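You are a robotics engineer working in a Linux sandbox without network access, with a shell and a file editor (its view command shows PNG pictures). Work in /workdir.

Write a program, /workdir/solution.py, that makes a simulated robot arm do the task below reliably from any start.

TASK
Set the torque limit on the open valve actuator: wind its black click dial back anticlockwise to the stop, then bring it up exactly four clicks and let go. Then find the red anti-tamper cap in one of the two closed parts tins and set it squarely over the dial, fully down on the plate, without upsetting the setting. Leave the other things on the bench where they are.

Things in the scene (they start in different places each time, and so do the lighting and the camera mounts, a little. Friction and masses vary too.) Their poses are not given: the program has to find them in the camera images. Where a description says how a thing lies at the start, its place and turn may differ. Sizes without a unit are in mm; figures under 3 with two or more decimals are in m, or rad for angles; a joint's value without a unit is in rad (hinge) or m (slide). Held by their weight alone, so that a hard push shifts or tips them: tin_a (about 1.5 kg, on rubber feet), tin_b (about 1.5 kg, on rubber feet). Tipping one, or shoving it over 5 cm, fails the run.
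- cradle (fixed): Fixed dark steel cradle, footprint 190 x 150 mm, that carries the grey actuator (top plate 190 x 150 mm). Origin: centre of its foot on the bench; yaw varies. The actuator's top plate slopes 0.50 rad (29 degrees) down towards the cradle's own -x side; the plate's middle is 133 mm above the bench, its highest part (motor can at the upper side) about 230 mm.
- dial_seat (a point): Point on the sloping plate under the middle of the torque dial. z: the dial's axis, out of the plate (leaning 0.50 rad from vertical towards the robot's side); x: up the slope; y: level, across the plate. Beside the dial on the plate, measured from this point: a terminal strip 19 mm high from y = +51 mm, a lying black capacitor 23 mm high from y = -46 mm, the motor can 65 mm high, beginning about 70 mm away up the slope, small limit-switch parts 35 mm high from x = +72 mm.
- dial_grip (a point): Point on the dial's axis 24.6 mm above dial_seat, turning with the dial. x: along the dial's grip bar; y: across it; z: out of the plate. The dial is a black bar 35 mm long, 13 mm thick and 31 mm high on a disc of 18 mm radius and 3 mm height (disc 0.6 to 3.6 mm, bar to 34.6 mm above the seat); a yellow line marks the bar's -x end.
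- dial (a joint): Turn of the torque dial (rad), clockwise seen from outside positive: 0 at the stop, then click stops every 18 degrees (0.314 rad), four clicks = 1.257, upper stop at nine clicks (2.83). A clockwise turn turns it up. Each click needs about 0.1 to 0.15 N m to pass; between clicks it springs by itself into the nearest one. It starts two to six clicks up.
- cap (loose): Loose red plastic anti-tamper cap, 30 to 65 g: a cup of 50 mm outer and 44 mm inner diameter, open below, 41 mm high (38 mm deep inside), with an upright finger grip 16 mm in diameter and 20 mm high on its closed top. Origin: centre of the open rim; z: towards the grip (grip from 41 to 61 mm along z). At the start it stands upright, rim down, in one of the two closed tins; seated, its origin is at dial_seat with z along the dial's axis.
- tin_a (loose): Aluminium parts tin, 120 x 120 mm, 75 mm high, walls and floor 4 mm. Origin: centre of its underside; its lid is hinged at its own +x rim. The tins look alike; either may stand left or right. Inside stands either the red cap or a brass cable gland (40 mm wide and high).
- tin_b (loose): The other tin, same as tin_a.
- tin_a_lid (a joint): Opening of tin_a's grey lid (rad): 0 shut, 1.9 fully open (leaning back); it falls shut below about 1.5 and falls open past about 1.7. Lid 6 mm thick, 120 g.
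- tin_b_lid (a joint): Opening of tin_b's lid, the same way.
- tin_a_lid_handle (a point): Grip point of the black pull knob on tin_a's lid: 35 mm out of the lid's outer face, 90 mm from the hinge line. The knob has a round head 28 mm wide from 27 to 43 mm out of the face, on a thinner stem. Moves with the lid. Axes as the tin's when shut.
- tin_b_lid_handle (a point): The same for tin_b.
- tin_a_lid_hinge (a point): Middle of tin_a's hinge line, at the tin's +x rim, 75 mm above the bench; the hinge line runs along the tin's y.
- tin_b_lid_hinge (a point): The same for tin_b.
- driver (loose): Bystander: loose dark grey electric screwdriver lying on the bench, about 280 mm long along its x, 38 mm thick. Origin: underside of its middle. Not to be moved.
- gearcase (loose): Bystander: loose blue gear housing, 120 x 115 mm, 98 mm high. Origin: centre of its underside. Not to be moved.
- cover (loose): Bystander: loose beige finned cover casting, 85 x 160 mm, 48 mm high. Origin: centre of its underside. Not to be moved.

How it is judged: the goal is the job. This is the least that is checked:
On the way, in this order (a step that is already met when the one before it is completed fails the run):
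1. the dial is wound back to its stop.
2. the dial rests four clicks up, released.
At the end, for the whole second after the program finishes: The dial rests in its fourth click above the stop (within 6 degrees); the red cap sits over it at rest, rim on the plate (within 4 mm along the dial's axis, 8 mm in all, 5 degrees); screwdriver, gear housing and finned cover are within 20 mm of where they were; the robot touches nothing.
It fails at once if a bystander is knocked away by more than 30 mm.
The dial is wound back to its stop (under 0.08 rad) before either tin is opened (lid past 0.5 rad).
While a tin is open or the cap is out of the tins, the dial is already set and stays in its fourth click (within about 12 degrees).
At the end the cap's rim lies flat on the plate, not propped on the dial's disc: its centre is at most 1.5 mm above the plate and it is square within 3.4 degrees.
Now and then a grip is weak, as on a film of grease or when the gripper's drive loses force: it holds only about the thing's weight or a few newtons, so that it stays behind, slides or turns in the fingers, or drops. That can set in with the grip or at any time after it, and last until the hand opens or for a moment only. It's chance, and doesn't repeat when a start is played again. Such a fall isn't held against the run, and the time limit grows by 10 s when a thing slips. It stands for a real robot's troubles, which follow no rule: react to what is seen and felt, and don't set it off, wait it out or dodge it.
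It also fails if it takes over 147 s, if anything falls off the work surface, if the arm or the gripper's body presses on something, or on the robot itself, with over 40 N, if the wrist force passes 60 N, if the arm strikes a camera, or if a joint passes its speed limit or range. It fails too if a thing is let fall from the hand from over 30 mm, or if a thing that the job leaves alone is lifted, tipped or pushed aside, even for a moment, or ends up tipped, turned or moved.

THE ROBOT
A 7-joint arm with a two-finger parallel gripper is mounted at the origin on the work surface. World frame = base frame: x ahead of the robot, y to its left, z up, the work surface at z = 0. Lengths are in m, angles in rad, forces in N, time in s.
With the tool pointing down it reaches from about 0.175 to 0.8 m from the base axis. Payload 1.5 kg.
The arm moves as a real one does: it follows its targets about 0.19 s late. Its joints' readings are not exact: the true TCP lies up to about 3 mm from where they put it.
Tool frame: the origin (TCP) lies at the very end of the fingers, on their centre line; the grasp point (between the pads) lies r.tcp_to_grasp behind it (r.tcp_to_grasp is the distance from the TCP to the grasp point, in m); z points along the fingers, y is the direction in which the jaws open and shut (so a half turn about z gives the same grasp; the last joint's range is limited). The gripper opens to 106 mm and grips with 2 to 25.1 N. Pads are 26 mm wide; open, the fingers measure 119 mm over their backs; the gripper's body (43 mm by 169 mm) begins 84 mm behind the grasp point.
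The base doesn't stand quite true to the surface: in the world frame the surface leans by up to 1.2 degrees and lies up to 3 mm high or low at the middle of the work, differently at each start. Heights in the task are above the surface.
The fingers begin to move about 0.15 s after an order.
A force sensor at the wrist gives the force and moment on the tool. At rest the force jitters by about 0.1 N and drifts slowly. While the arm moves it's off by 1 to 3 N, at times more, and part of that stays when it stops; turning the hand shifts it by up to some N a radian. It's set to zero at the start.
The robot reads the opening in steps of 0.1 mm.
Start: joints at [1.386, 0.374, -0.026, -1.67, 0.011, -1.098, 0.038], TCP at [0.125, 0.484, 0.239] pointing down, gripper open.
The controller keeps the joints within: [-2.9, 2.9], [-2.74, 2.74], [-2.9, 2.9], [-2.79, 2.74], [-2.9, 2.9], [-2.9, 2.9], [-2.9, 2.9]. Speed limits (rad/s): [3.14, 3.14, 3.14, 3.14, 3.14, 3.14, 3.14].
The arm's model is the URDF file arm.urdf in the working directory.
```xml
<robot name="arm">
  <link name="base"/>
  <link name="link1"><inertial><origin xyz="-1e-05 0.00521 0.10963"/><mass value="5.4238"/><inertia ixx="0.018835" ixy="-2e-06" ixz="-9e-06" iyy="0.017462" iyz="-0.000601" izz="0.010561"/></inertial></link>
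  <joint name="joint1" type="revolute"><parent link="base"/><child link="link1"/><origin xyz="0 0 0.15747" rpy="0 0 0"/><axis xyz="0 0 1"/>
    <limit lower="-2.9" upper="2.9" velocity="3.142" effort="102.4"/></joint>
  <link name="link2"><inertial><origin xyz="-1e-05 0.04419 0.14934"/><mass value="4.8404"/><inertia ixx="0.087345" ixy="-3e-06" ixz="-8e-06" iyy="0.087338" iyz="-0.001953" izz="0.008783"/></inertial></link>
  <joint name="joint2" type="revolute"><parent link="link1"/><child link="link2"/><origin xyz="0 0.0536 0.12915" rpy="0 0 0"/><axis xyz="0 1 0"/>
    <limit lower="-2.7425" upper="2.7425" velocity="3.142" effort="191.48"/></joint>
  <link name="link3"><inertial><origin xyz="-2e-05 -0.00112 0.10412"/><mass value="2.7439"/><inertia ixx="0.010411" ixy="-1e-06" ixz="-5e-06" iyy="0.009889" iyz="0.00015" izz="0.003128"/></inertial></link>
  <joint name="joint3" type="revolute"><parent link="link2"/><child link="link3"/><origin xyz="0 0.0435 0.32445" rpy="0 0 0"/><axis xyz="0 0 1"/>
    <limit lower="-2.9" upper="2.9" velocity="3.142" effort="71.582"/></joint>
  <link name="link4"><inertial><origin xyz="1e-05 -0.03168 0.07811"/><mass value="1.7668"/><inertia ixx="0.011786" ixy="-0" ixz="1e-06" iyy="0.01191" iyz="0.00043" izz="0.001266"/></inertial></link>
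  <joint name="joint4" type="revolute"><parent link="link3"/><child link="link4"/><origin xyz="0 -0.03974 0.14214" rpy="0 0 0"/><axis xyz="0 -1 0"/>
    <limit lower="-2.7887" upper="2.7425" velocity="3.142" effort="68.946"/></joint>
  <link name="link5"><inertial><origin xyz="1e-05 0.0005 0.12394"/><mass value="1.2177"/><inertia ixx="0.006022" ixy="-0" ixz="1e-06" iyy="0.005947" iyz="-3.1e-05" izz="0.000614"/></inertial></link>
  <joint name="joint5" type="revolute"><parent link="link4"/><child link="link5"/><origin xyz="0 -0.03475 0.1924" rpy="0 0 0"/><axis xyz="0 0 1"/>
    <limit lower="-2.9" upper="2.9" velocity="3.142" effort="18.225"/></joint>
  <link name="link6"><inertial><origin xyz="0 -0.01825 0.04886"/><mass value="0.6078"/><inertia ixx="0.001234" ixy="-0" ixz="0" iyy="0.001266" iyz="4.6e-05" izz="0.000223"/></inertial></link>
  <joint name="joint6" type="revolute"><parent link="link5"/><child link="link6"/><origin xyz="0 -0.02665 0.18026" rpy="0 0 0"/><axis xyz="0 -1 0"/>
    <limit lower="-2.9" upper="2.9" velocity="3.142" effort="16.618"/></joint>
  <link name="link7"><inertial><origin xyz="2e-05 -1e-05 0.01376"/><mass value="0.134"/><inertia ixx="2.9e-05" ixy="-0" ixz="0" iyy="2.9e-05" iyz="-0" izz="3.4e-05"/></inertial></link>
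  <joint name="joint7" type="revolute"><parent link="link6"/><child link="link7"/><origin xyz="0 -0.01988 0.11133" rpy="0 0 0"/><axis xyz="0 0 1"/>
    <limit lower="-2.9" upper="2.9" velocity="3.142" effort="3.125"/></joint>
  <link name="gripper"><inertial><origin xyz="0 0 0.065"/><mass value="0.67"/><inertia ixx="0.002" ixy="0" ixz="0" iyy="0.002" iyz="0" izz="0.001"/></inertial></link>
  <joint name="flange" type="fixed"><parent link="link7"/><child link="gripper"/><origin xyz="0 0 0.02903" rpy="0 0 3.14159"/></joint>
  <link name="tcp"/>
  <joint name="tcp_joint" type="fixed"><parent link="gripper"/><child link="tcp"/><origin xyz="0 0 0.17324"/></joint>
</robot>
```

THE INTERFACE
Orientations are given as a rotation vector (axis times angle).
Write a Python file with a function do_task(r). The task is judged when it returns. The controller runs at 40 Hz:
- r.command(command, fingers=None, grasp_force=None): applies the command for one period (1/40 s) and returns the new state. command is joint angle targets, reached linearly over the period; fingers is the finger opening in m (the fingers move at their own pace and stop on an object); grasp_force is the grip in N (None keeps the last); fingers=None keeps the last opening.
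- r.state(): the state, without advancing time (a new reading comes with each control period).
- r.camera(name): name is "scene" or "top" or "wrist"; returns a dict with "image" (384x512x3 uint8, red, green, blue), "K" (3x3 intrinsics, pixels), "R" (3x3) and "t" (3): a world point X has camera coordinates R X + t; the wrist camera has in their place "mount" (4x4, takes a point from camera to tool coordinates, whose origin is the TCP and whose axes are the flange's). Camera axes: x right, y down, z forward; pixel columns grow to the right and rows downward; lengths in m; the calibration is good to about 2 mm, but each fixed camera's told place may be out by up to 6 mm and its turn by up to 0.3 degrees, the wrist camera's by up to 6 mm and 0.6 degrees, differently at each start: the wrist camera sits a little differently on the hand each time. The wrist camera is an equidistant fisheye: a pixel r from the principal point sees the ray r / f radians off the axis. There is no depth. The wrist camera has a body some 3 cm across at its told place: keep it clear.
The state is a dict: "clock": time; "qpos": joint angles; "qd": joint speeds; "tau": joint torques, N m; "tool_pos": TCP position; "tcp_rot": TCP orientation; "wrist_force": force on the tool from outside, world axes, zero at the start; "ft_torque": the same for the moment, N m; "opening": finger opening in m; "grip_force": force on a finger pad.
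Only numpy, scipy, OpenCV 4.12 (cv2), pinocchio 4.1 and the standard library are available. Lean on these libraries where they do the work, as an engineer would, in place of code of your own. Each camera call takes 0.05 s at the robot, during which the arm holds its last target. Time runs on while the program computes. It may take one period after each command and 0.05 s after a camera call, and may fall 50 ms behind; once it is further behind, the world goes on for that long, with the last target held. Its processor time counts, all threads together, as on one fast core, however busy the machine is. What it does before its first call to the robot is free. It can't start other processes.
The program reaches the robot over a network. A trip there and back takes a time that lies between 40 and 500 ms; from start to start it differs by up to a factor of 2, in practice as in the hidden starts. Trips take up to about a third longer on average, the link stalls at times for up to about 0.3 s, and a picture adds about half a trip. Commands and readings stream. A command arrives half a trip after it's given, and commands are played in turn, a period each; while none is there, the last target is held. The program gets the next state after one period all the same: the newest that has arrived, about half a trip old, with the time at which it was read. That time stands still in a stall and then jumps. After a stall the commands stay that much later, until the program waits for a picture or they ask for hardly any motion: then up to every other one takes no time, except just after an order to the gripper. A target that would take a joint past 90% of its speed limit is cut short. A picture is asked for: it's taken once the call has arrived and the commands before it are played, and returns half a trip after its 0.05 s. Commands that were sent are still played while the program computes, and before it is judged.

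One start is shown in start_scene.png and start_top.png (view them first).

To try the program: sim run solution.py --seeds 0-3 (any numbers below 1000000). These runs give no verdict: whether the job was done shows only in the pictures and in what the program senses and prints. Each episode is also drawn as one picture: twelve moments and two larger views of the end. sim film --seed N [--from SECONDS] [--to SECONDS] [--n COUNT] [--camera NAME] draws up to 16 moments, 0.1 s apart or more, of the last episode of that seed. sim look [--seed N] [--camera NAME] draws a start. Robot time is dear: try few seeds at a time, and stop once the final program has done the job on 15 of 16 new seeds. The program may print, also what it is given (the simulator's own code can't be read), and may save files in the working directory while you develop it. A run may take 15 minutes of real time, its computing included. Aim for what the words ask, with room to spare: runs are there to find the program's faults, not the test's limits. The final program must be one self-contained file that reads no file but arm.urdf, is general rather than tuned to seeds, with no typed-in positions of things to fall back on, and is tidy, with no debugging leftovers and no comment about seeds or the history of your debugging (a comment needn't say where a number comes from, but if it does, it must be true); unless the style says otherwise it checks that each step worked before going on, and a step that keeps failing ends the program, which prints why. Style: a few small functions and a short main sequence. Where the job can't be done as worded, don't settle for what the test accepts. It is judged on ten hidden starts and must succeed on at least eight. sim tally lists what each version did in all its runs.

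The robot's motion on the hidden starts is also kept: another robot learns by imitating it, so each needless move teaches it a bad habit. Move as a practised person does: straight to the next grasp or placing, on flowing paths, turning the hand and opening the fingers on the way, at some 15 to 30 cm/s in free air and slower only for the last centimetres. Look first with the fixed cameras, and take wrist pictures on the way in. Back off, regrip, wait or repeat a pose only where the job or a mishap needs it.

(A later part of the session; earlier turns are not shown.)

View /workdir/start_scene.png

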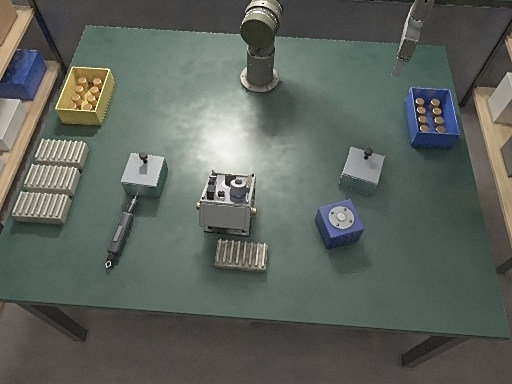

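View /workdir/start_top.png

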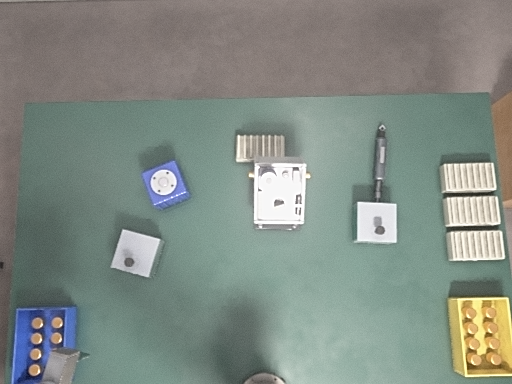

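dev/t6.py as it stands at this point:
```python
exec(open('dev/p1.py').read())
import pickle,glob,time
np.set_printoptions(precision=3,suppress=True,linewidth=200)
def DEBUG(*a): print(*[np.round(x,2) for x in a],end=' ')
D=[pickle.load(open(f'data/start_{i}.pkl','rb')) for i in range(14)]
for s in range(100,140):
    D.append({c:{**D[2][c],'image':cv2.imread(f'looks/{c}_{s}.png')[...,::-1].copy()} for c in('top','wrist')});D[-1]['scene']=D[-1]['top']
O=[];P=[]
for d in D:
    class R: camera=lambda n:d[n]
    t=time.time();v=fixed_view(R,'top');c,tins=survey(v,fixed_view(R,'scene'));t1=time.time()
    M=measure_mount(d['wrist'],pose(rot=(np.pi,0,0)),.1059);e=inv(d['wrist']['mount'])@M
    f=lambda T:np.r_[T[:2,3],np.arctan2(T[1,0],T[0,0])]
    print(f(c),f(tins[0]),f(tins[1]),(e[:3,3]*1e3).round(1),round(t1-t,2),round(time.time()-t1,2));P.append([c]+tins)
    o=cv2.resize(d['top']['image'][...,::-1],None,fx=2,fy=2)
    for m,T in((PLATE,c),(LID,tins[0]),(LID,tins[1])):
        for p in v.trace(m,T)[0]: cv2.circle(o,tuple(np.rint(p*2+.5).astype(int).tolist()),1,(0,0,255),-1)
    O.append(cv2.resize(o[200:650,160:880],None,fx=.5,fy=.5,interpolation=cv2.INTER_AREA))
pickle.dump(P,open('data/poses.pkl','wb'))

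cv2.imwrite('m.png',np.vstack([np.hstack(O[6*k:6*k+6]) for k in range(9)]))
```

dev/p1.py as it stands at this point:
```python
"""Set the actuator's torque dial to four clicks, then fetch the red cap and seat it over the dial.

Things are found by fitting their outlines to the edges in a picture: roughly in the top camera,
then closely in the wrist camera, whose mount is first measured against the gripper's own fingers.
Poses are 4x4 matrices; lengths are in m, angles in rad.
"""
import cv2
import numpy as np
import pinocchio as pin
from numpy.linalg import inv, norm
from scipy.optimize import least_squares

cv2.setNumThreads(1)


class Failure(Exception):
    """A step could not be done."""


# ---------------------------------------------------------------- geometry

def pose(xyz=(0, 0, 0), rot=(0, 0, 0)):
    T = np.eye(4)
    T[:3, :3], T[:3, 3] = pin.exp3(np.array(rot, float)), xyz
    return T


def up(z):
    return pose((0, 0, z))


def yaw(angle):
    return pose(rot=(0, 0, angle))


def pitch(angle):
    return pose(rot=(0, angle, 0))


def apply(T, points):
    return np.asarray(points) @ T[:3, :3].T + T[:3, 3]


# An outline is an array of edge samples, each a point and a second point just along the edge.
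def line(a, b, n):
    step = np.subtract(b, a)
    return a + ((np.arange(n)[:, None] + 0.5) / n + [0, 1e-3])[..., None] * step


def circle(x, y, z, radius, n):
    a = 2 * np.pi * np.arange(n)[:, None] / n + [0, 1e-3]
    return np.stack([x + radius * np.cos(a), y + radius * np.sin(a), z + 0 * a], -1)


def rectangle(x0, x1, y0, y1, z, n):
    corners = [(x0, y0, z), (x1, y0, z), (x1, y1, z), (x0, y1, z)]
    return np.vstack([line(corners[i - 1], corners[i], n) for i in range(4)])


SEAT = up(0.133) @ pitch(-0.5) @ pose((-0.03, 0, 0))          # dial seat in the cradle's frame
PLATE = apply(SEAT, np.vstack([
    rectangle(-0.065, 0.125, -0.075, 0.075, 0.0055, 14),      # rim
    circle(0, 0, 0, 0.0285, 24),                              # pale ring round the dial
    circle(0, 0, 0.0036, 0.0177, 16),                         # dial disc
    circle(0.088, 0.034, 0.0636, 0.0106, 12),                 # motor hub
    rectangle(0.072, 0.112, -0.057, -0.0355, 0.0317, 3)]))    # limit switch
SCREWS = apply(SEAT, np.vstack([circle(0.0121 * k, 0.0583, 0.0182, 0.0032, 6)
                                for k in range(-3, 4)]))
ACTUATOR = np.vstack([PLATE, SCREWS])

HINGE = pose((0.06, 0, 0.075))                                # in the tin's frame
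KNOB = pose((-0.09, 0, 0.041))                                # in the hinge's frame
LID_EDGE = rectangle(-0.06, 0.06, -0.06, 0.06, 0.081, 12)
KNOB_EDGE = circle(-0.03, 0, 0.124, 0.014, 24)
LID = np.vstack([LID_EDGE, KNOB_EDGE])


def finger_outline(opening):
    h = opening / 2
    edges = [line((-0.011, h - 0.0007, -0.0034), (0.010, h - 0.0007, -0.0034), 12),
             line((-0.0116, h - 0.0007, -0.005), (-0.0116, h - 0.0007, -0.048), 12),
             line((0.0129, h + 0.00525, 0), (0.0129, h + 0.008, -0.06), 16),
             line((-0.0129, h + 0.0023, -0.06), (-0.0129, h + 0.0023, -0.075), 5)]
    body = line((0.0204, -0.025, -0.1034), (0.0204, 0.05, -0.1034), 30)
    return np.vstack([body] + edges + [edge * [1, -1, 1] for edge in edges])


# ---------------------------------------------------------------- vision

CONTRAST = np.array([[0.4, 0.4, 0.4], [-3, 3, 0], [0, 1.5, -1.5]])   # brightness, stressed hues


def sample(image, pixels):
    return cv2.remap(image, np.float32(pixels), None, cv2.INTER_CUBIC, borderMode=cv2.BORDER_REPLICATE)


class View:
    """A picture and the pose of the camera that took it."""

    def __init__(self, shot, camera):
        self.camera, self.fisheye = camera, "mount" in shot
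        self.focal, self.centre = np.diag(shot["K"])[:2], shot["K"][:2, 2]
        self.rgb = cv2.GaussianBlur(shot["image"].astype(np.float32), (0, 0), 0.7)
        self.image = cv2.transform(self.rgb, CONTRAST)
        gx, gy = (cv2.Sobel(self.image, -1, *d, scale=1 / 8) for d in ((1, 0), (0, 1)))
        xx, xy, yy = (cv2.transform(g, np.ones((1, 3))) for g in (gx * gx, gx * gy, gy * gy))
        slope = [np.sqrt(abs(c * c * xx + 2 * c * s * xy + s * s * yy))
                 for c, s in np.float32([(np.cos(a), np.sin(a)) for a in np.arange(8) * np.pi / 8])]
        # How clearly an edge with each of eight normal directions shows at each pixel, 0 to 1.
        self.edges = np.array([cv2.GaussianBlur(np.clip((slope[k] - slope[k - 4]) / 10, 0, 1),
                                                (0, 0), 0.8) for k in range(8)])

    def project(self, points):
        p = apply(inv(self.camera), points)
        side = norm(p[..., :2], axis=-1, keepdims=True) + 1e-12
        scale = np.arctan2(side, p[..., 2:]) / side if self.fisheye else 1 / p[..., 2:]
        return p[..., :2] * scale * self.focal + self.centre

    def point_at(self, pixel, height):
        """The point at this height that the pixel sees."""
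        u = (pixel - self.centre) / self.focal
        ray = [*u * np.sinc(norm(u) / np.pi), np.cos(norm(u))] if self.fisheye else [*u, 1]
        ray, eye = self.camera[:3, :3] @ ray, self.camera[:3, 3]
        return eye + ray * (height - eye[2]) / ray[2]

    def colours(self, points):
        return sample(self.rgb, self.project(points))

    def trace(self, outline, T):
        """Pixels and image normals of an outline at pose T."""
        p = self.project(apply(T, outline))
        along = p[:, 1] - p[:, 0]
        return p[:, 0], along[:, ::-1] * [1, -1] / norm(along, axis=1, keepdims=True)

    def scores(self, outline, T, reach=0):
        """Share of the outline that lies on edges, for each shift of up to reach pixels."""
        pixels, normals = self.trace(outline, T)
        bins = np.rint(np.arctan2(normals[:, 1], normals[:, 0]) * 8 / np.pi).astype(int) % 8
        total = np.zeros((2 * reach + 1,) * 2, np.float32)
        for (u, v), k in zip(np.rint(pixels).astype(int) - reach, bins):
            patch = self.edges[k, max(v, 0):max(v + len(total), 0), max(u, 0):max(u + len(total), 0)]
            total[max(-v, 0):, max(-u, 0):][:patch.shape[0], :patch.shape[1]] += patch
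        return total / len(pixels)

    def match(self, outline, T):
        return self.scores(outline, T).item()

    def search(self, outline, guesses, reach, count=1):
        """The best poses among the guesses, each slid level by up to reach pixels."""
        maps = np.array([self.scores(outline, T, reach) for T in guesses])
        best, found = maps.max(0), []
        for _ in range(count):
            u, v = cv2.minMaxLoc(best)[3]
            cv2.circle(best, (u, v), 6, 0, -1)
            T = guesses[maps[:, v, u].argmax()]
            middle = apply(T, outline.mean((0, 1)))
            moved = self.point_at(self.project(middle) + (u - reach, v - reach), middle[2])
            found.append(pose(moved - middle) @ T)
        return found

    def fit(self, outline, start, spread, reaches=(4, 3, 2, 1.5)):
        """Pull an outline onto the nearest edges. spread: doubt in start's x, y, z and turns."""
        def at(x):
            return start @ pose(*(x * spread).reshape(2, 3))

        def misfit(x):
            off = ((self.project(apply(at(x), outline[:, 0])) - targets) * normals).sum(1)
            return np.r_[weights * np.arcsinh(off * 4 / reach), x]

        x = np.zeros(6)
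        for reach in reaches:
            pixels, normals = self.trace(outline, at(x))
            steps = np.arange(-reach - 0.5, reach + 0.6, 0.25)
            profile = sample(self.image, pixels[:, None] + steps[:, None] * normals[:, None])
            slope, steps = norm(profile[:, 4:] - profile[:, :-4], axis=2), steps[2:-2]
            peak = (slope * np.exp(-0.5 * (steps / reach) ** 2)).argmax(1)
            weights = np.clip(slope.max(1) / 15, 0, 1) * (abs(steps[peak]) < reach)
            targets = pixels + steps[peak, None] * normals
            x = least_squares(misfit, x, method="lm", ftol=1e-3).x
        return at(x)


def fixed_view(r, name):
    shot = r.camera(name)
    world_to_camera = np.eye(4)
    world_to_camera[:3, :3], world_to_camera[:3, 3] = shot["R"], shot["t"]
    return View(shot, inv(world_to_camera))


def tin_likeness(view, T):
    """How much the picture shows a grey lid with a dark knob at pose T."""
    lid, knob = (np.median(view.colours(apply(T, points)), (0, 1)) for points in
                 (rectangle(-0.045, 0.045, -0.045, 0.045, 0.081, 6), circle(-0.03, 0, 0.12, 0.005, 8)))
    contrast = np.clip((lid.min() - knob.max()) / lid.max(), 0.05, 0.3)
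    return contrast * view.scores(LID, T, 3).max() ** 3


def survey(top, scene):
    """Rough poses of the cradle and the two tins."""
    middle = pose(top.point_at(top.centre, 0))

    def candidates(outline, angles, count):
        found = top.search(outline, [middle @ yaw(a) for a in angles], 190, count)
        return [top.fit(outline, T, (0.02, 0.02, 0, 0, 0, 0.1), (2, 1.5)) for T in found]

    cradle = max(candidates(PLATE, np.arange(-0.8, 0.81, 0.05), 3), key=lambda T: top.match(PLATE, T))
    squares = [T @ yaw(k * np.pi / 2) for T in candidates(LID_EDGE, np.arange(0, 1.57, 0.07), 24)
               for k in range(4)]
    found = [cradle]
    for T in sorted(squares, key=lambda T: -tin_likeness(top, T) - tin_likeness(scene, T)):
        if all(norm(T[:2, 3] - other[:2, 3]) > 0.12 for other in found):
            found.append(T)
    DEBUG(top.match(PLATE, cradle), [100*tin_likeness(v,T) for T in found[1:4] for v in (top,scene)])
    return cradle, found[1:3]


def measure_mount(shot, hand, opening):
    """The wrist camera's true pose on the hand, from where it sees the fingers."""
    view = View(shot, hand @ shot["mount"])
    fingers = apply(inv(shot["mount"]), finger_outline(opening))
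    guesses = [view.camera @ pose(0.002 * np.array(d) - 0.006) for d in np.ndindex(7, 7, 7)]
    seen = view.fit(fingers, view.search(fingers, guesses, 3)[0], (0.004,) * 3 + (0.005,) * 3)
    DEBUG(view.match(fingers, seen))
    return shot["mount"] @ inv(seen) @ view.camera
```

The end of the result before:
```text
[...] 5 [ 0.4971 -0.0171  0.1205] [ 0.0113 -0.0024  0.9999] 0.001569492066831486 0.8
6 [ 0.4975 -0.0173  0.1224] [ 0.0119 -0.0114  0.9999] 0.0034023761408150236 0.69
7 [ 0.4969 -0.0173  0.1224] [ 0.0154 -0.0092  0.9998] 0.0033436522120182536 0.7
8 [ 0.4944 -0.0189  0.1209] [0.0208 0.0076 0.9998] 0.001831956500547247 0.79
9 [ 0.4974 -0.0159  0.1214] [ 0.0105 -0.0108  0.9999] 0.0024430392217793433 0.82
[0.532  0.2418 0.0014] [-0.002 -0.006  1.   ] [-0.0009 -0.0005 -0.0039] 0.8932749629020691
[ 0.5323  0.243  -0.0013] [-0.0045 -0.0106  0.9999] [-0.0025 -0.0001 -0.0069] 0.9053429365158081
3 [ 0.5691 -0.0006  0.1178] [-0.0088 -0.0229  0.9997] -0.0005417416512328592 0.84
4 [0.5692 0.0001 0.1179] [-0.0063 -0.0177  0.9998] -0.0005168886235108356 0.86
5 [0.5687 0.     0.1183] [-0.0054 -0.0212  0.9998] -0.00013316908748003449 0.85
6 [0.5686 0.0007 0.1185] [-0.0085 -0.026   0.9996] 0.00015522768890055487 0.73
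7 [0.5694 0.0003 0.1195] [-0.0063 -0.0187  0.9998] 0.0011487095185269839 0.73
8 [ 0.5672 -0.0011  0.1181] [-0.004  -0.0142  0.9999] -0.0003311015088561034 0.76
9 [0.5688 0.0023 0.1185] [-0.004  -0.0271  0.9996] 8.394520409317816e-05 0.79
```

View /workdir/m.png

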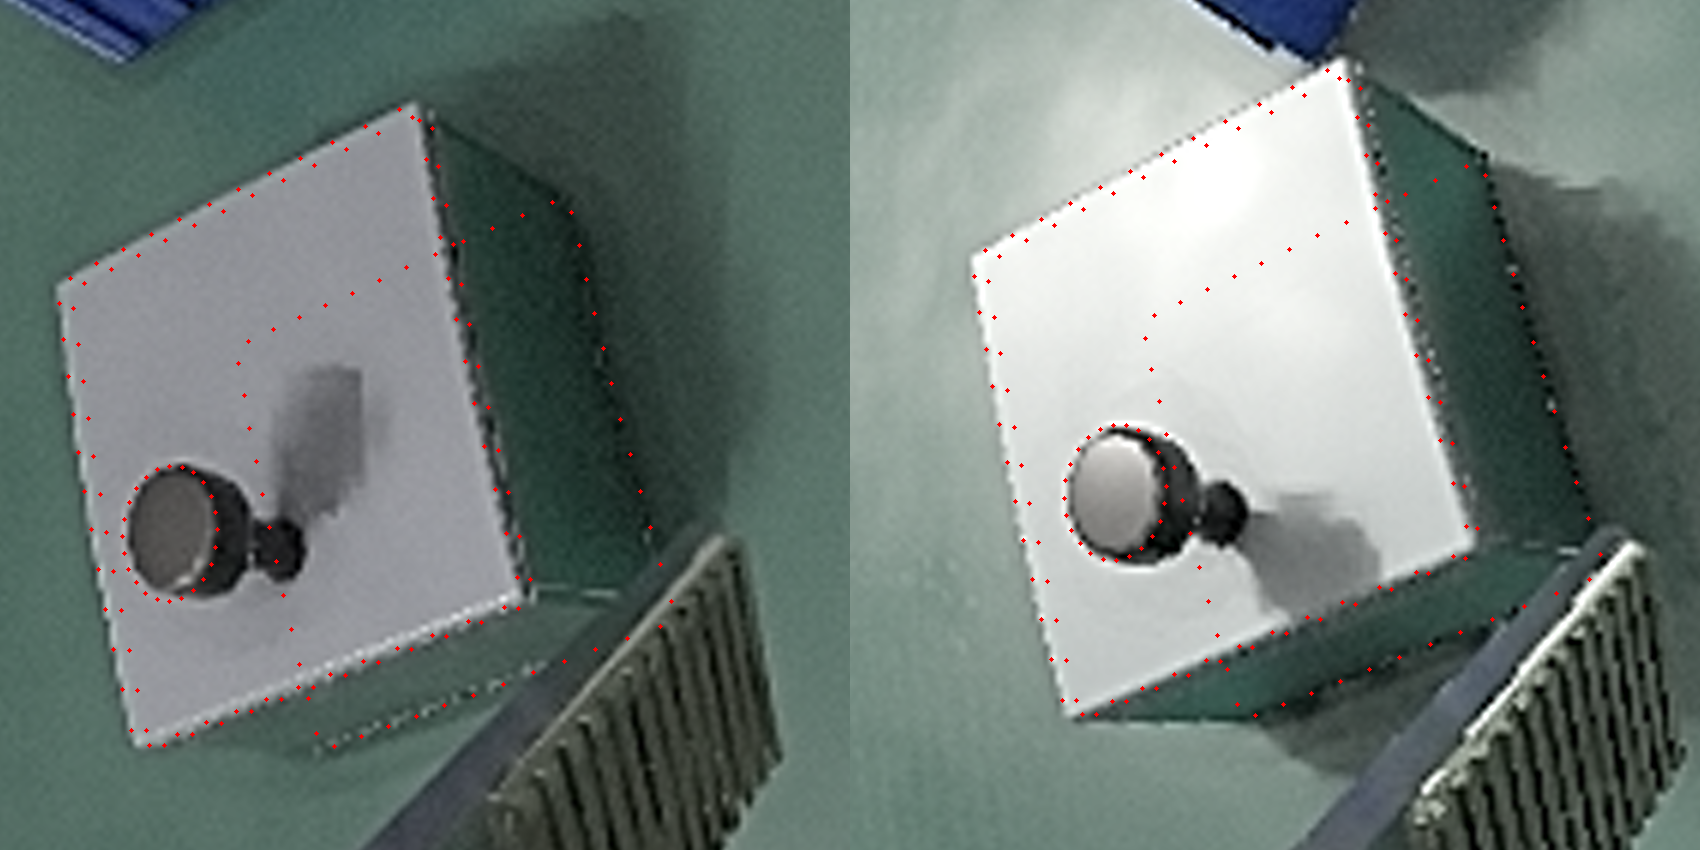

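```bash
cd /workdir; sed -i 's/KNOB_EDGE = circle(-0.03, 0, 0.124, 0.014, 24)/KNOB_EDGE = circle(-0.03, 0, 0.122, 0.0138, 24)/' dev/p1.py
cat > dev/p2.py <<'E'


# ---------------------------------------------------------------- motion

PERIOD = 1 / 40
FAST, NEAR, SLOW = 0.28, 0.10, 0.03                           # m/s
TURN_RATE, JOINT_RATE = 1.2, 1.6                              # rad/s
DOWN = pose(rot=(np.pi, 0, 0))                                # fingers along -z, camera towards +x
MODEL = pin.buildModelFromUrdf("arm.urdf")
DATA, TCP = MODEL.createData(), MODEL.getFrameId("tcp")


def hand_pose(q):
    pin.framesForwardKinematics(MODEL, DATA, np.array(q))
    return DATA.oMf[TCP].homogeneous


def solve_joints(T, q, relax):
    """Joints near q that reach T. The spare freedom eases joints 3 and 5 towards zero."""
    wish = -relax * q * [0, 0, 1, 0, 1, 0, 0]
    for _ in range(20):
        now = hand_pose(q)
        error = np.r_[T[:3, 3] - now[:3, 3], pin.log3(T[:3, :3] @ now[:3, :3].T)]
        if norm(error) < 5e-5 and not wish.any() and all(abs(q) < MODEL.upperPositionLimit - 0.03):
            return q
        J = pin.computeFrameJacobian(MODEL, DATA, q, TCP, pin.LOCAL_WORLD_ALIGNED)
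        q = q + wish + J.T @ np.linalg.solve(J @ J.T + 1e-5 * np.eye(6), error - J @ wish)
        wish = 0 * wish
    raise Failure(f"the arm cannot reach {T[:3, 3].round(3)}")


def between(A, B, share):
    T = pose(rot=share * pin.log3(B[:3, :3] @ A[:3, :3].T)) @ A
    T[:3, 3] = A[:3, 3] + share * (B[:3, 3] - A[:3, 3])
    return T


def plan(q, legs):
    """Joint targets, one per period, along straight legs (pose, speed) with blended corners."""
    path, times, A = [q], [0], hand_pose(q)
    for B, speed in legs:
        length = norm(B[:3, 3] - A[:3, 3])
        duration = max(length / speed, norm(pin.log3(B[:3, :3] @ A[:3, :3].T)) / TURN_RATE)
        n = int(duration / (2 * PERIOD)) + 1
        for k in range(1, n + 1):
            path.append(solve_joints(between(A, B, k / n), path[-1], 10 * length / n))
            times.append(times[-1] + max(duration / n, abs(path[-1] - path[-2]).max() / JOINT_RATE))
        A = B
    window = np.hanning(18)
    ticks = np.arange(-16 * PERIOD, times[-1] + 17 * PERIOD, PERIOD)
    return np.array([np.convolve(np.interp(ticks, times, joint), window / window.sum(), "valid")
                     for joint in np.transpose(path)]).T


def arch(A, B, height):
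    """Legs from A to B that cross at this height or above."""
    vias = [between(A, B, share) for share in (0.15, 0.85)]
    return [(up(max(0, height - T[2, 3])) @ T, FAST) for T in vias] + [(B, FAST)]


class Arm:
    def __init__(self, r):
        self.r, self.q = r, np.array(r.state()["qpos"])
        self.mount = measure_mount(r.camera("wrist"), self.target, self.opening)

    @property
    def target(self):
        return hand_pose(self.q)

    @property
    def opening(self):
        return self.r.state()["opening"]

    def load(self, frame):
        """Force and moment on the hand, in the axes of frame."""
        state = self.r.state()
        return np.r_[state["wrist_force"] @ frame[:3, :3], state["ft_torque"] @ frame[:3, :3]]

    def move(self, legs, fingers=None, until=lambda: False):
        """Follow the legs; False if until() cut the move short."""
        for self.q in plan(self.q, legs):
            self.r.command(self.q, fingers)
            if until():
                return False
        return True

    def wait(self, done, seconds, fingers=None, force=None):
        for _ in range(int(seconds / PERIOD)):
            if done(self.r.command(self.q, fingers, force)):
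                return True
        return False

    def settle(self):
        self.wait(lambda s: abs(s["qpos"] - self.q).max() < 0.006 and norm(s["qd"]) < 0.05, 1.2)

    def grip(self, width, force):
        """Close the fingers; True if they stop on something of about this width."""
        self.wait(lambda s: s["grip_force"] > 0.6 * force or s["opening"] < width / 2, 1.8, 0, force)
        return abs(self.opening - width) < 0.005

    def release(self, opening):
        self.wait(lambda s: False, 0.3, opening)

    def look(self):
        """A wrist view and the hand's pose when it was taken."""
        self.wait(lambda s: False, 0.2)
        shot = self.r.camera("wrist")
        hand = hand_pose(self.r.state()["qpos"])
        return View(shot, hand @ self.mount), hand


# ---------------------------------------------------------------- the job

CLICK = np.pi / 10
SETTING = 4 * CLICK
TRIES = 4


def locate(view, outline, guess, name):
    guesses = [up(z) @ guess @ yaw(a) for z in np.arange(-0.01, 0.011, 0.004) for a in (-0.04, 0, 0.04)]
    T = view.fit(outline, view.search(outline, guesses, 30)[0], (0.01, 0.01, 0.01, 0.012, 0.012, 0.05))
    DEBUG(name, view.match(outline, T), T[:3, 3] * 1e3, (T[:3, 3] - guess[:3, 3]) * 1e3, T[:2, 2] * 57)
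    if view.match(outline, T) < 0.4:
        raise Failure(f"the {name} cannot be made out in the wrist picture")
    return T


def read_dial(view, seat):
    """The dial's angle, from the yellow line on its bar."""
    angles = np.arange(-0.3, 3.1, 0.02)
    mark = line((-0.016, 0, 0.035), (-0.004, 0, 0.035), 12)[:, 0]
    rgb = view.colours([apply(seat @ yaw(-a), mark) for a in angles])
    yellow = (rgb[..., :2].min(-1) - rgb[..., 2]).mean(1)
    DEBUG("dial", angles[yellow.argmax()] / CLICK, yellow.max())
    if yellow.max() < 15:
        raise Failure("the dial's yellow line cannot be seen")
    return angles[yellow > 0.8 * yellow.max()].mean()


def at_dial(seat, height, angle):
    return seat @ up(height) @ yaw(-angle) @ DOWN


def set_dial(arm, cradle):
    """Wind the dial to its stop and up four clicks. Returns the cradle's refined pose."""
    hover, depth, wound = 0.08, 0.012, False
    arm.move([(at_dial(cradle @ SEAT, hover, SETTING), FAST)], fingers=0.045)
    for attempt in range(TRIES + 1):
        view, _ = arm.look()
        cradle = locate(view, ACTUATOR, cradle, "actuator")
        seat = cradle @ SEAT
        angle = CLICK * round(read_dial(view, seat) / CLICK)
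        if wound and np.isclose(angle, SETTING):
            return cradle
        if attempt == TRIES:
            break
        arm.move([(at_dial(seat, 0.04, angle), FAST), (at_dial(seat, depth, angle), NEAR)])
        if arm.grip(0.013, 20):
            if not wound:
                before = arm.load(seat)[5]
                arm.move([(at_dial(seat, depth, -0.08), SLOW)])
                arm.settle()
                DEBUG("stop", arm.load(seat)[5] - before, arm.opening * 1e3)
                wound = True
            if wound:
                arm.move([(at_dial(seat, depth, SETTING + 0.02), SLOW)])
        arm.release(0.045)
        arm.move([(arm.target @ up(-0.03), NEAR), (at_dial(seat, hover, SETTING), FAST)])
    raise Failure("the dial could not be set")


def at_knob(tin, angle, height=0):
    centre = (HINGE @ pitch(angle) @ KNOB)[:3, 3]
    return tin @ pose(centre) @ pitch(-0.08) @ up(height - 0.013) @ DOWN


def over_tin(tin):
    return tin @ pose((-0.03, 0, 0.18)) @ pitch(-0.08) @ DOWN


def open_tin(arm, tin):
    arm.move(arch(arm.target, over_tin(tin), 0.255), fingers=0.05)
    view, _ = arm.look()
    tin = locate(view, LID, tin, "tin")
    arm.move([(at_knob(tin, 0, 0.025), FAST), (at_knob(tin, 0), NEAR)])
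    if arm.grip(0.028, 5):
        arm.move([(at_knob(tin, a), 0.13) for a in np.linspace(0, 1.83, 16)[1:]],
                 until=lambda: arm.opening < 0.02)
    arm.release(0.05)
    arm.move([(up(0.085) @ arm.target, FAST), (tin @ pose((0.09, 0, 0.04)) @ inv(tin) @ over_tin(tin), FAST), (over_tin(tin), FAST)])
    return tin, arm.look()[0]


CAP = np.vstack([circle(0, 0, 0.041, 0.025, 36), circle(0, 0, 0.061, 0.008, 12)])


def do_task(r):
    cradle, tins = survey(fixed_view(r, "top"), fixed_view(r, "scene"))
    arm = Arm(r)
    cradle = set_dial(arm, cradle)
    for tin in sorted(tins, key=lambda T: norm(T[:3, 3] - arm.target[:3, 3])):
        tin, view = open_tin(arm, tin)
        red = view.rgb[..., 0] > 1.6 * view.rgb[..., 1:].max(-1) + 10
        DEBUG("red", red.sum())
        if red.sum() > 500:
            break
    cap = view.search(CAP, [tin @ up(0.004)], 35)[0]
    cap = view.fit(CAP, cap, (0.01, 0.01, 0.001, 0, 0, 0))
    DEBUG("cap", view.match(CAP, cap), (inv(tin) @ cap)[:3, 3] * 1e3)
    grasp = up(0.056) @ pitch(-0.15) @ up(-0.01) @ DOWN
    arm.move([(up(0.05) @ cap @ grasp, FAST), (up(0.02) @ cap @ grasp, FAST), (cap @ grasp, NEAR)], fingers=0.04)
    arm.grip(0.016, 14)
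    seat = cradle @ SEAT @ yaw(-SETTING)
    lift = up(0.1) @ arm.target
    arm.move([(up(0.02) @ arm.target, NEAR), (lift, FAST)] + arch(lift, seat @ up(0.055) @ grasp, 0.29))
    view, hand = arm.look()
    seat = locate(view, ACTUATOR, cradle, "actuator") @ SEAT @ yaw(-SETTING)
    c = view.fit(CAP, hand @ inv(grasp), (0.002, 0.002, 0.001, 0, 0, 0))
    DEBUG("inhand", view.match(CAP, c), (grasp @ inv(hand) @ c)[:3, 3] * 1e3)
    grasp = inv(c) @ hand
    f0 = arm.load(seat)[2]
    arm.move([(seat @ up(0.042) @ grasp, NEAR), (seat @ up(0.006) @ grasp, 0.05), (seat @ up(-0.003) @ grasp, 0.01)], until=lambda: arm.load(seat)[2] - f0 > 6)
    arm.settle()
    DEBUG("seated", arm.load(seat), f0, (inv(seat) @ hand_pose(r.state()["qpos"]) @ inv(grasp))[:3, 3] * 1e3)
    arm.look()
    arm.release(0.04)
    arm.move([(arm.target @ up(-0.05), NEAR)])
    arm.look()
E
cat > dev/t10.py <<'E'
exec(open('dev/p1.py').read()+open('dev/p2.py').read())
import pickle,time
np.set_printoptions(precision=2,suppress=True,linewidth=200)
P=pickle.load(open('data/poses.pkl','rb'));ALL=[];worst=[]
for j,(c,a,b) in enumerate(P):
  for order in((a,b),(b,a)):
    q=np.array([1.386,0.374,-0.026,-1.67,0.011,-1.098,0.038]);Q=[];seat=c@SEAT;tm=0
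    def mv(legs):
        global q,tm
        t=time.time();p=plan(q,legs);tm=max(tm,time.time()-t);q=p[-1];Q.append(p)
    try:
        mv([(at_dial(seat,.08,SETTING),FAST)]);mv([(at_dial(seat,.04,1.88),FAST),(at_dial(seat,.012,1.88),NEAR)]);mv([(at_dial(seat,.012,-.08),SLOW)]);mv([(at_dial(seat,.012,SETTING),SLOW)]);mv([(at_dial(seat,.08,SETTING),FAST)])
        qd=q
        for tin in order:
            mv(arch(hand_pose(q),over_tin(tin),.255));mv([(at_knob(tin,0),NEAR)]);mv([(at_knob(tin, a), 0.13) for a in np.linspace(0, 1.83, 16)[1:]]);mv([(up(.085)@hand_pose(q),FAST),(over_tin(tin),FAST)])
        grasp = up(0.056) @ pitch(-0.15) @ up(-0.01) @ DOWN
        mv([(tin@grasp,NEAR)]);l=up(.1)@hand_pose(q)
        body=apply(inv(c)@hand_pose(q),rectangle(-.0215,.0215,-.085,.085,-.0955,20)[:,0]);bs=apply(inv(SEAT),body)
        clr=norm(np.maximum(np.maximum([-.065,-.075,-.1]-bs,bs-[.125,.075,.01]),0),axis=1).min()
        mv([(l,FAST)]+arch(l,seat@yaw(-SETTING)@up(.055)@grasp,.29));mv([(seat@yaw(-SETTING)@grasp,NEAR)])
    except Failure as e: print(j,e,q);continue
    A=np.vstack(Q);ALL.append(A);worst.append(np.r_[abs(np.diff(A,axis=0)).max(0)*40,abs(np.diff(A,2,axis=0)).max()*1600,len(A)/40,tm,abs(np.diff(A,axis=0)).sum(),-clr,abs(qd-q).max()])
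    if j<6: print(qd,q)
A=np.vstack(ALL);print(A.min(0),A.max(0),np.max(worst,0),np.mean(worst,0),np.sort(np.array(worst)[:,-2])[-6:]*1e3,sep='\n')
E
python3 dev/t10.py
```

```text
[ 0.27  0.47 -0.33 -1.9  -0.14 -0.33  1.79] [ 0.45  0.65 -0.5  -1.87 -0.33 -0.28  2.09]
[ 0.27  0.47 -0.33 -1.9  -0.14 -0.33  1.79] [ 0.42  0.63 -0.46 -1.89 -0.43 -0.28  2.18]
[ 0.59  0.28 -0.47 -2.23 -0.22 -0.19  1.81] [ 0.81  0.53 -0.71 -2.26 -0.82 -0.03  2.55]
1 the arm cannot reach [ 0.45 -0.    0.2 ] [-0.25  0.01  0.54 -2.52 -1.14 -0.42  2.8 ]
[ 0.    0.28  0.02 -2.09  0.1  -0.27  1.11] [ 0.4   0.47 -0.34 -2.09 -0.21 -0.07  1.55]
[ 0.    0.28  0.02 -2.09  0.1  -0.27  1.11] [ 0.41  0.47 -0.36 -2.08 -0.11 -0.08  1.45]
[ 0.31  0.26 -0.16 -2.16 -0.03 -0.23  1.38] [ 0.7   0.5  -0.52 -2.15 -0.35 -0.05  1.86]
[ 0.31  0.26 -0.16 -2.16 -0.03 -0.23  1.38] [ 0.72  0.53 -0.65 -2.21 -1.22  0.09  2.69]
[-0.45  0.08  0.04 -2.29  0.72 -0.5  -0.07] [-0.29  0.15 -0.05 -2.35  1.1  -0.23 -0.38]
[-0.45  0.08  0.04 -2.29  0.72 -0.5  -0.07] [-0.41  0.12  0.1  -2.38  1.06 -0.21 -0.34]
5 the arm cannot reach [0.41 0.09 0.22] [-0.66  0.75  0.08 -1.59  0.13 -0.74 -1.26]
[ 1.18  0.41 -0.74 -2.2  -0.33 -0.3   2.41] [ 1.08  0.51 -0.61 -2.22 -0.74 -0.34  2.86]
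10 the arm cannot reach [0.48 0.11 0.17] [ 0.45  0.16 -0.01 -2.34 -1.1  -0.35  2.64]
15 the arm cannot reach [ 0.43 -0.01  0.19] [-0.16 -0.03  0.25 -2.56 -1.11 -0.14  2.34]
15 the arm cannot reach [ 0.43 -0.01  0.19] [ 0.32  0.08 -0.24 -2.45 -1.05 -0.14  2.29]
20 the arm cannot reach [0.43 0.01 0.19] [ 0.62  0.13 -0.43 -2.41 -1.09 -0.21  2.51]
20 the arm cannot reach [0.43 0.01 0.19] [-0.1  -0.03  0.29 -2.56 -1.19 -0.24  2.59]
24 the arm cannot reach [ 0.43 -0.02  0.19] [ 0.1   0.04  0.01 -2.49 -1.19 -0.27  2.61]
24 the arm cannot reach [ 0.43 -0.02  0.19] [ 0.49  0.13 -0.37 -2.41 -1.1  -0.23  2.55]
26 the arm cannot reach [0.52 0.07 0.17] [ 0.38  0.25  0.04 -2.21 -1.01 -0.52  2.76]
27 the arm cannot reach [0.47 0.07 0.18] [ 0.49  0.18 -0.08 -2.31 -1.05 -0.45  2.76]
28 the arm cannot reach [ 0.45 -0.05  0.19] [-0.12  0.04  0.09 -2.47 -1.02 -0.13  2.21]
31 the arm cannot reach [0.4  0.06 0.21] [-0.85  0.71  0.05 -1.7   0.11 -0.62 -0.82]
31 the arm cannot reach [0.4  0.06 0.21] [ 0.86  0.7  -0.02 -1.75  0.02 -0.54  0.04]
39 the arm cannot reach [ 0.47 -0.04  0.18] [-0.22  0.04  0.25 -2.48 -1.18 -0.21  2.49]
44 the arm cannot reach [ 0.39 -0.09  0.19] [-0.14 -0.06  0.01 -2.58 -1.02 -0.13  2.21]
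44 the arm cannot reach [ 0.39 -0.09  0.2 ] [-0.76 -0.21  0.71 -2.66 -0.31 -0.11  1.65]
45 the arm cannot reach [0.52 0.02 0.16] [ 0.37  0.24 -0.07 -2.23 -1.   -0.47  2.72]
52 the arm cannot reach [0.48 0.05 0.18] [ 0.09  0.09  0.18 -2.42 -1.18 -0.29  2.59]
53 the arm cannot reach [0.46 0.05 0.19] [ 0.21  0.11  0.16 -2.4  -1.13 -0.43  2.77]
[-1.   -0.1  -0.74 -2.45 -1.35 -1.56 -1.57]
[ 1.4   1.1   0.59 -0.41  1.1   0.11  2.86]
[ 1.33  0.87  1.42  1.59  1.39  1.25  1.6  11.87 28.25  0.   40.4  -0.03  1.31]
[ 1.05  0.62  0.57  0.96  0.78  1.02  1.4   7.27 26.96  0.   34.26 -0.16  0.44]
[-53.13 -51.54 -51.28 -49.02 -36.41 -34.64]
```

```bash
cd /workdir; python3 - <<'E'
s=open('dev/p2.py').read()
s=s.replace("J.T @ np.linalg.solve(J @ J.T + 1e-5","(J * EASE).T @ np.linalg.solve(J * EASE @ J.T + 1e-6")
s=s.replace("DATA, TCP =","EASE = np.array([1, 1, 1, 1, 0.1, 1, 1])\nDATA, TCP =").replace("[0, 0, 1, 0, 1, 0, 0]","PULL").replace("MODEL = pin","PULL=np.array([0, 0, 1, 0, 1, 0, 0])\nMODEL = pin")
s=s.replace('''def arch(''','''def easiest(q, routes):
    """Index of the route that takes the least joint motion."""
    def effort(legs):
        try:
            path = plan(q, legs)
        except Failure:
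            return np.inf
        return norm(np.diff(path, axis=0) * [1, 1, 1, 1, 1, 1, 0.4], axis=1).sum()
    return int(np.argmin([effort(legs) for legs in routes]))


def arch(''')
open('dev/p2.py','w').write(s)
s=open('dev/t10.py').read()
s=s.replace("        mv([(l,FAST)]+arch(l,seat@yaw(-SETTING)@up(.055)@grasp,.29));mv([(seat@yaw(-SETTING)@grasp,NEAR)])","""        Y=np.arange(-1.5,1.6,.5);R=[[(l,FAST)]+arch(l,seat@yaw(y)@up(.055)@grasp,.29)+[(seat@yaw(y)@grasp,NEAR)] for y in Y];t=time.time();k=easiest(q,R);tm=time.time()-t;YY.append(Y[k]);mv(R[k])""").replace("ALL=[]","import sys;EASE[4]=float(sys.argv[1]);PULL=np.array([0,0,float(sys.argv[2]),0,1,0,0]);YY=[];ALL=[]").replace("    if j<6: print(qd,q)\n","")+"print(np.unique(YY,return_counts=True))\n"
open('dev/t10.py','w').write(s)
E
for a in "0.3 1" "0.1 1" "0.1 0.5" "0.03 1" ".03 .3"; do echo $a; python3 dev/t10.py $a; done
```

```text
0.3 1
[-1.26 -0.71 -0.88 -2.69 -0.68 -1.57 -2.86]
[ 1.57  1.11  2.02 -0.39  1.    0.07  2.65]
[ 1.58  0.86  1.6   1.6   1.38  1.31  1.6  11.88 28.23  0.04 40.72 -0.03  3.72]
[ 1.15  0.66  0.66  1.    0.58  1.    1.32  7.1  26.52  0.03 33.06 -0.17  1.74]
[-53.13 -51.54 -51.28 -49.02 -36.41 -34.64]
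(array([-1.5, -1. , -0.5,  0.5,  1. ,  1.5]), array([49,  6,  2,  1,  6, 44]))
0.1 1
[-1.53 -0.64 -1.39 -2.7  -0.34 -1.57 -2.83]
[ 1.75  1.12  1.98 -0.38  0.98  0.2   2.68]
[ 1.6   0.86  1.6   1.6   1.22  1.38  1.6  14.91 28.35  0.04 40.47 -0.03  3.61]
[ 1.33  0.66  1.1   1.02  0.54  0.99  1.36  8.37 26.59  0.03 33.75 -0.17  1.66]
[-53.13 -51.54 -51.28 -49.02 -36.41 -34.64]
(array([-1.5, -1. , -0.5,  0.5,  1. ,  1.5]), array([54,  6,  2,  2,  1, 43]))
0.1 0.5
[-1.76 -0.71 -1.39 -2.7  -0.69 -1.57 -2.79]
[ 1.73  1.12  2.14 -0.38  0.98  0.08  2.66]
[ 1.6   0.87  1.6   1.6   1.52  1.28  1.6  14.93 28.32  0.04 41.21 -0.03  3.6 ]
[ 1.36  0.66  1.16  1.02  0.59  0.99  1.37  8.57 26.62  0.03 34.48 -0.17  1.66]
[-53.13 -51.54 -51.28 -49.02 -36.41 -34.64]
(array([-1.5, -1. , -0.5,  0. ,  0.5,  1. ,  1.5]), array([58,  4,  1,  1,  1,  1, 42]))
0.03 1
12 the arm cannot reach [ 0.45 -0.08  0.26] [-1.87  0.16  1.69 -2.36  0.22 -0.36  0.56]
13 the arm cannot reach [ 0.46 -0.04  0.18] [-0.75  0.25  0.7  -2.36  0.39 -0.15  0.43]
13 the arm cannot reach [ 0.46 -0.04  0.18] [-0.75  0.25  0.7  -2.36  0.39 -0.15  0.43]
30 the arm cannot reach [ 0.47 -0.03  0.23] [-2.03  0.04  2.23 -2.43  0.27 -0.25  0.8 ]
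32 the arm cannot reach [ 0.44 -0.14  0.19] [-1.02  0.27  0.75 -2.33  0.39 -0.19  0.34]
32 the arm cannot reach [ 0.44 -0.14  0.19] [-1.02  0.27  0.75 -2.33  0.39 -0.19  0.34]
38 the arm cannot reach [ 0.44 -0.04  0.26] [-1.82  0.22  1.54 -2.3   0.19 -0.44  0.42]
49 the arm cannot reach [0.46 0.03 0.26] [-1.24  0.19  1.21 -2.27  0.13 -0.36  0.67]
[-2.39 -0.71 -1.39 -2.69 -0.32 -1.57 -2.74]
[ 1.96  1.12  2.73 -0.38  0.97  0.11  2.69]
[ 1.6   0.89  1.6   1.6   1.51  1.26  1.6  14.93 28.45  0.04 43.81 -0.03  3.53]
[ 1.45  0.64  1.32  1.04  0.55  0.96  1.4   9.77 26.81  0.03 35.24 -0.17  1.64]
[-58.67 -53.13 -51.54 -51.28 -36.41 -34.64]
(array([-1.5, -1. , -0.5,  0. ,  0.5,  1. ,  1.5]), array([57,  3,  3,  1,  2,  1, 33]))
.03 .3
12 the arm cannot reach [ 0.45 -0.1   0.26] [-1.89  0.17  1.72 -2.37  0.19 -0.36  0.6 ]
13 the arm cannot reach [ 0.46 -0.04  0.18] [-0.76  0.25  0.71 -2.36  0.37 -0.14  0.44]
13 the arm cannot reach [ 0.46 -0.04  0.18] [-0.76  0.25  0.71 -2.36  0.37 -0.14  0.44]
22 the arm cannot reach [0.52 0.31 0.18] [-0.77  0.03  0.67 -2.39  0.33 -0.26  0.75]
29 the arm cannot reach [0.46 0.27 0.13] [-1.88 -0.4   2.78 -1.89  0.08 -0.86  1.35]
30 the arm cannot reach [ 0.47 -0.03  0.22] [-2.02  0.05  2.22 -2.44  0.24 -0.25  0.83]
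32 the arm cannot reach [ 0.44 -0.14  0.19] [-1.03  0.27  0.77 -2.34  0.37 -0.18  0.36]
32 the arm cannot reach [ 0.44 -0.14  0.19] [-1.03  0.27  0.77 -2.34  0.37 -0.18  0.36]
33 the arm cannot reach [0.51 0.27 0.19] [-1.89  0.11  1.94 -2.41  0.21 -0.3   0.71]
38 the arm cannot reach [ 0.44 -0.06  0.26] [-1.85  0.23  1.58 -2.31  0.16 -0.44  0.46]
43 the arm cannot reach [0.54 0.22 0.19] [-1.18  0.17  1.19 -2.3   0.1  -0.32  0.77]
49 the arm cannot reach [ 0.48 -0.01  0.26] [-1.27  0.19  1.25 -2.28  0.1  -0.35  0.7 ]
50 the arm cannot reach [0.42 0.38 0.16] [-1.76 -0.46  2.85 -1.79  0.07 -0.89  1.27]
[-2.36 -0.67 -1.39 -2.69 -0.35 -1.57 -2.74]
[ 1.96  1.12  2.53 -0.38  0.97  0.13  2.69]
[ 1.6   0.89  1.6   1.6   1.57  1.26  1.6  14.93 28.6   0.04 46.14 -0.04  3.52]
[ 1.48  0.64  1.36  1.04  0.56  0.97  1.4  10.03 26.85  0.03 35.86 -0.18  1.58]
[-59.01 -58.67 -53.13 -51.54 -51.28 -36.41]
(array([-1.5, -1. , -0.5,  0.5,  1. ,  1.5]), array([54,  5,  2,  4,  1, 29]))
```

```bash
cd /workdir; sed -i 's/EASE = np.array(\[1, 1, 1, 1, 0.1/EASE = np.array([1, 1, 1, 1, 0.3/' dev/p2.py
cat > dev/wrap.py <<'E'


import pickle, hashlib, traceback
_task = do_task
class Rec:
    def __init__(s, r): s.r, s.log, s.shots, s.tcp_to_grasp = r, [], [], r.tcp_to_grasp
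    def state(s): return s.r.state()
    def command(s, q, f=None, g=None):
        st = s.r.command(q, f, g); s.log.append((np.array(q), f, g, st)); return st
    def camera(s, n):
        c = s.r.camera(n); s.shots.append((n, c, s.r.state())); return c
def DEBUG(*a):
    print(round(REC.state()['clock'], 1), *[x if isinstance(x, str) else np.round(x, 2) for x in a])
def do_task(r):
    global REC
    np.set_printoptions(suppress=True, linewidth=200)
    REC = Rec(r)
    try: _task(REC)
    except Exception: print(traceback.format_exc())
    finally:
        h = hashlib.md5(REC.shots[0][1]['R'].tobytes()).hexdigest()[:6]; print('id', h)
        pickle.dump((REC.log, REC.shots), open(f'data/run_{h}.pkl', 'wb'))
E
cat > dev/show.py <<'E'
import sys,pickle,cv2,numpy as np
log,shots=pickle.load(open(f'data/run_{sys.argv[1]}.pkl','rb'))
I=[c['image'][...,::-1].copy() for n,c,s in shots[3:]]
for i,(n,c,s) in zip(I,shots[3:]): cv2.putText(i,'%.1f'%s['clock'],(5,20),0,.7,(0,255,255),2)
I+=[I[0]*0]*(-len(I)%4)
top=np.vstack([np.hstack(I[k:k+4]) for k in range(0,len(I),4)])
from scipy.spatial.transform import Rotation as R
S=[l[3] for l in log];t=np.array([s['clock'] for s in S]);Rm=R.from_rotvec([s['tcp_rot'] for s in S]).inv()
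F=Rm.apply([s['wrist_force'] for s in S]);M=Rm.apply([s['ft_torque'] for s in S])
def plot(Y,lo,hi,name,step):
    im=np.full((220,2048,3),255,np.uint8);X=(t/t[-1]*2040).astype(int)
    for k in range(0,int(t[-1]),2): x=int(k/t[-1]*2040);cv2.line(im,(x,0),(x,220),(225,)*3);cv2.putText(im,str(k),(x,215),0,.4,(0,0,0))
    for v in np.arange(lo,hi,step): y=int(219-(v-lo)/(hi-lo)*219);cv2.line(im,(0,y),(2048,y),(210,)*3);cv2.putText(im,'%.2g'%v,(0,y),0,.4,(0,0,0))
    for y,c in zip(np.transpose(Y),[(0,0,255),(0,160,0),(255,0,0)]): cv2.polylines(im,[np.c_[X,219-(y-lo)/(hi-lo)*219].astype(np.int32)],False,c)
    cv2.putText(im,name,(60,15),0,.6,(0,0,0));return im
cv2.imwrite('m.png',np.vstack([top,plot(F,-20,20,'F tool',5),plot(M[:,2:],-.6,.6,'Mz',.2),plot([[s['opening']*1e3,s['grip_force']] for s in S],0,55,'opening, grip',10)]))
E
cat dev/p1.py dev/p2.py dev/wrap.py > try.py; sim run try.py --seeds 1
```

```text
seed 1: ran (34.41 s, 0.69 s of it while the program computed)
  peaks (forces smoothed over 0.04 s; joint_speed as a share of its limit): {'wrist_N': 30.97, 'joint_speed': 0.43}
  printed:
    1.6 0.72 [22.6  13.52 22.41  7.03  4.01  0.22]
    2.4 0.92
    6.0 actuator 0.71 [522.83 -23.46   1.85] [ 4.9  -9.34  1.85] [ 0.68 -0.22]
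    6.0 dial 2.04 48.93
    10.2 stop -0.74 13.59
    13.7 actuator 0.73 [519.44 -22.52   3.92] [-3.39  0.93  2.07] [ 0.99 -0.01]
    13.7 dial 4.01 50.76
    16.5 tin 0.88 [494.58 252.65  -2.6 ] [ 4.17 -6.72 -2.6 ] [ 0.25 -0.05]
    22.3 red 1797
    22.3 cap 0.91 [-0.91  7.91  3.83]
    27.6 actuator 0.55 [521.92 -23.31   0.84] [ 2.48 -0.79 -3.08] [ 0.55 -0.05]
    27.6 inhand 0.73 [0.91 0.38 0.25]
    30.0 seated [-5.   -3.65  5.52 -0.37  0.14 -0.13] 0.41 [ 0.03 -0.02 -0.77]
    id 360e70
seed 1 drawn, picture: /workdir/pics/film_17_1.png
1 run
```

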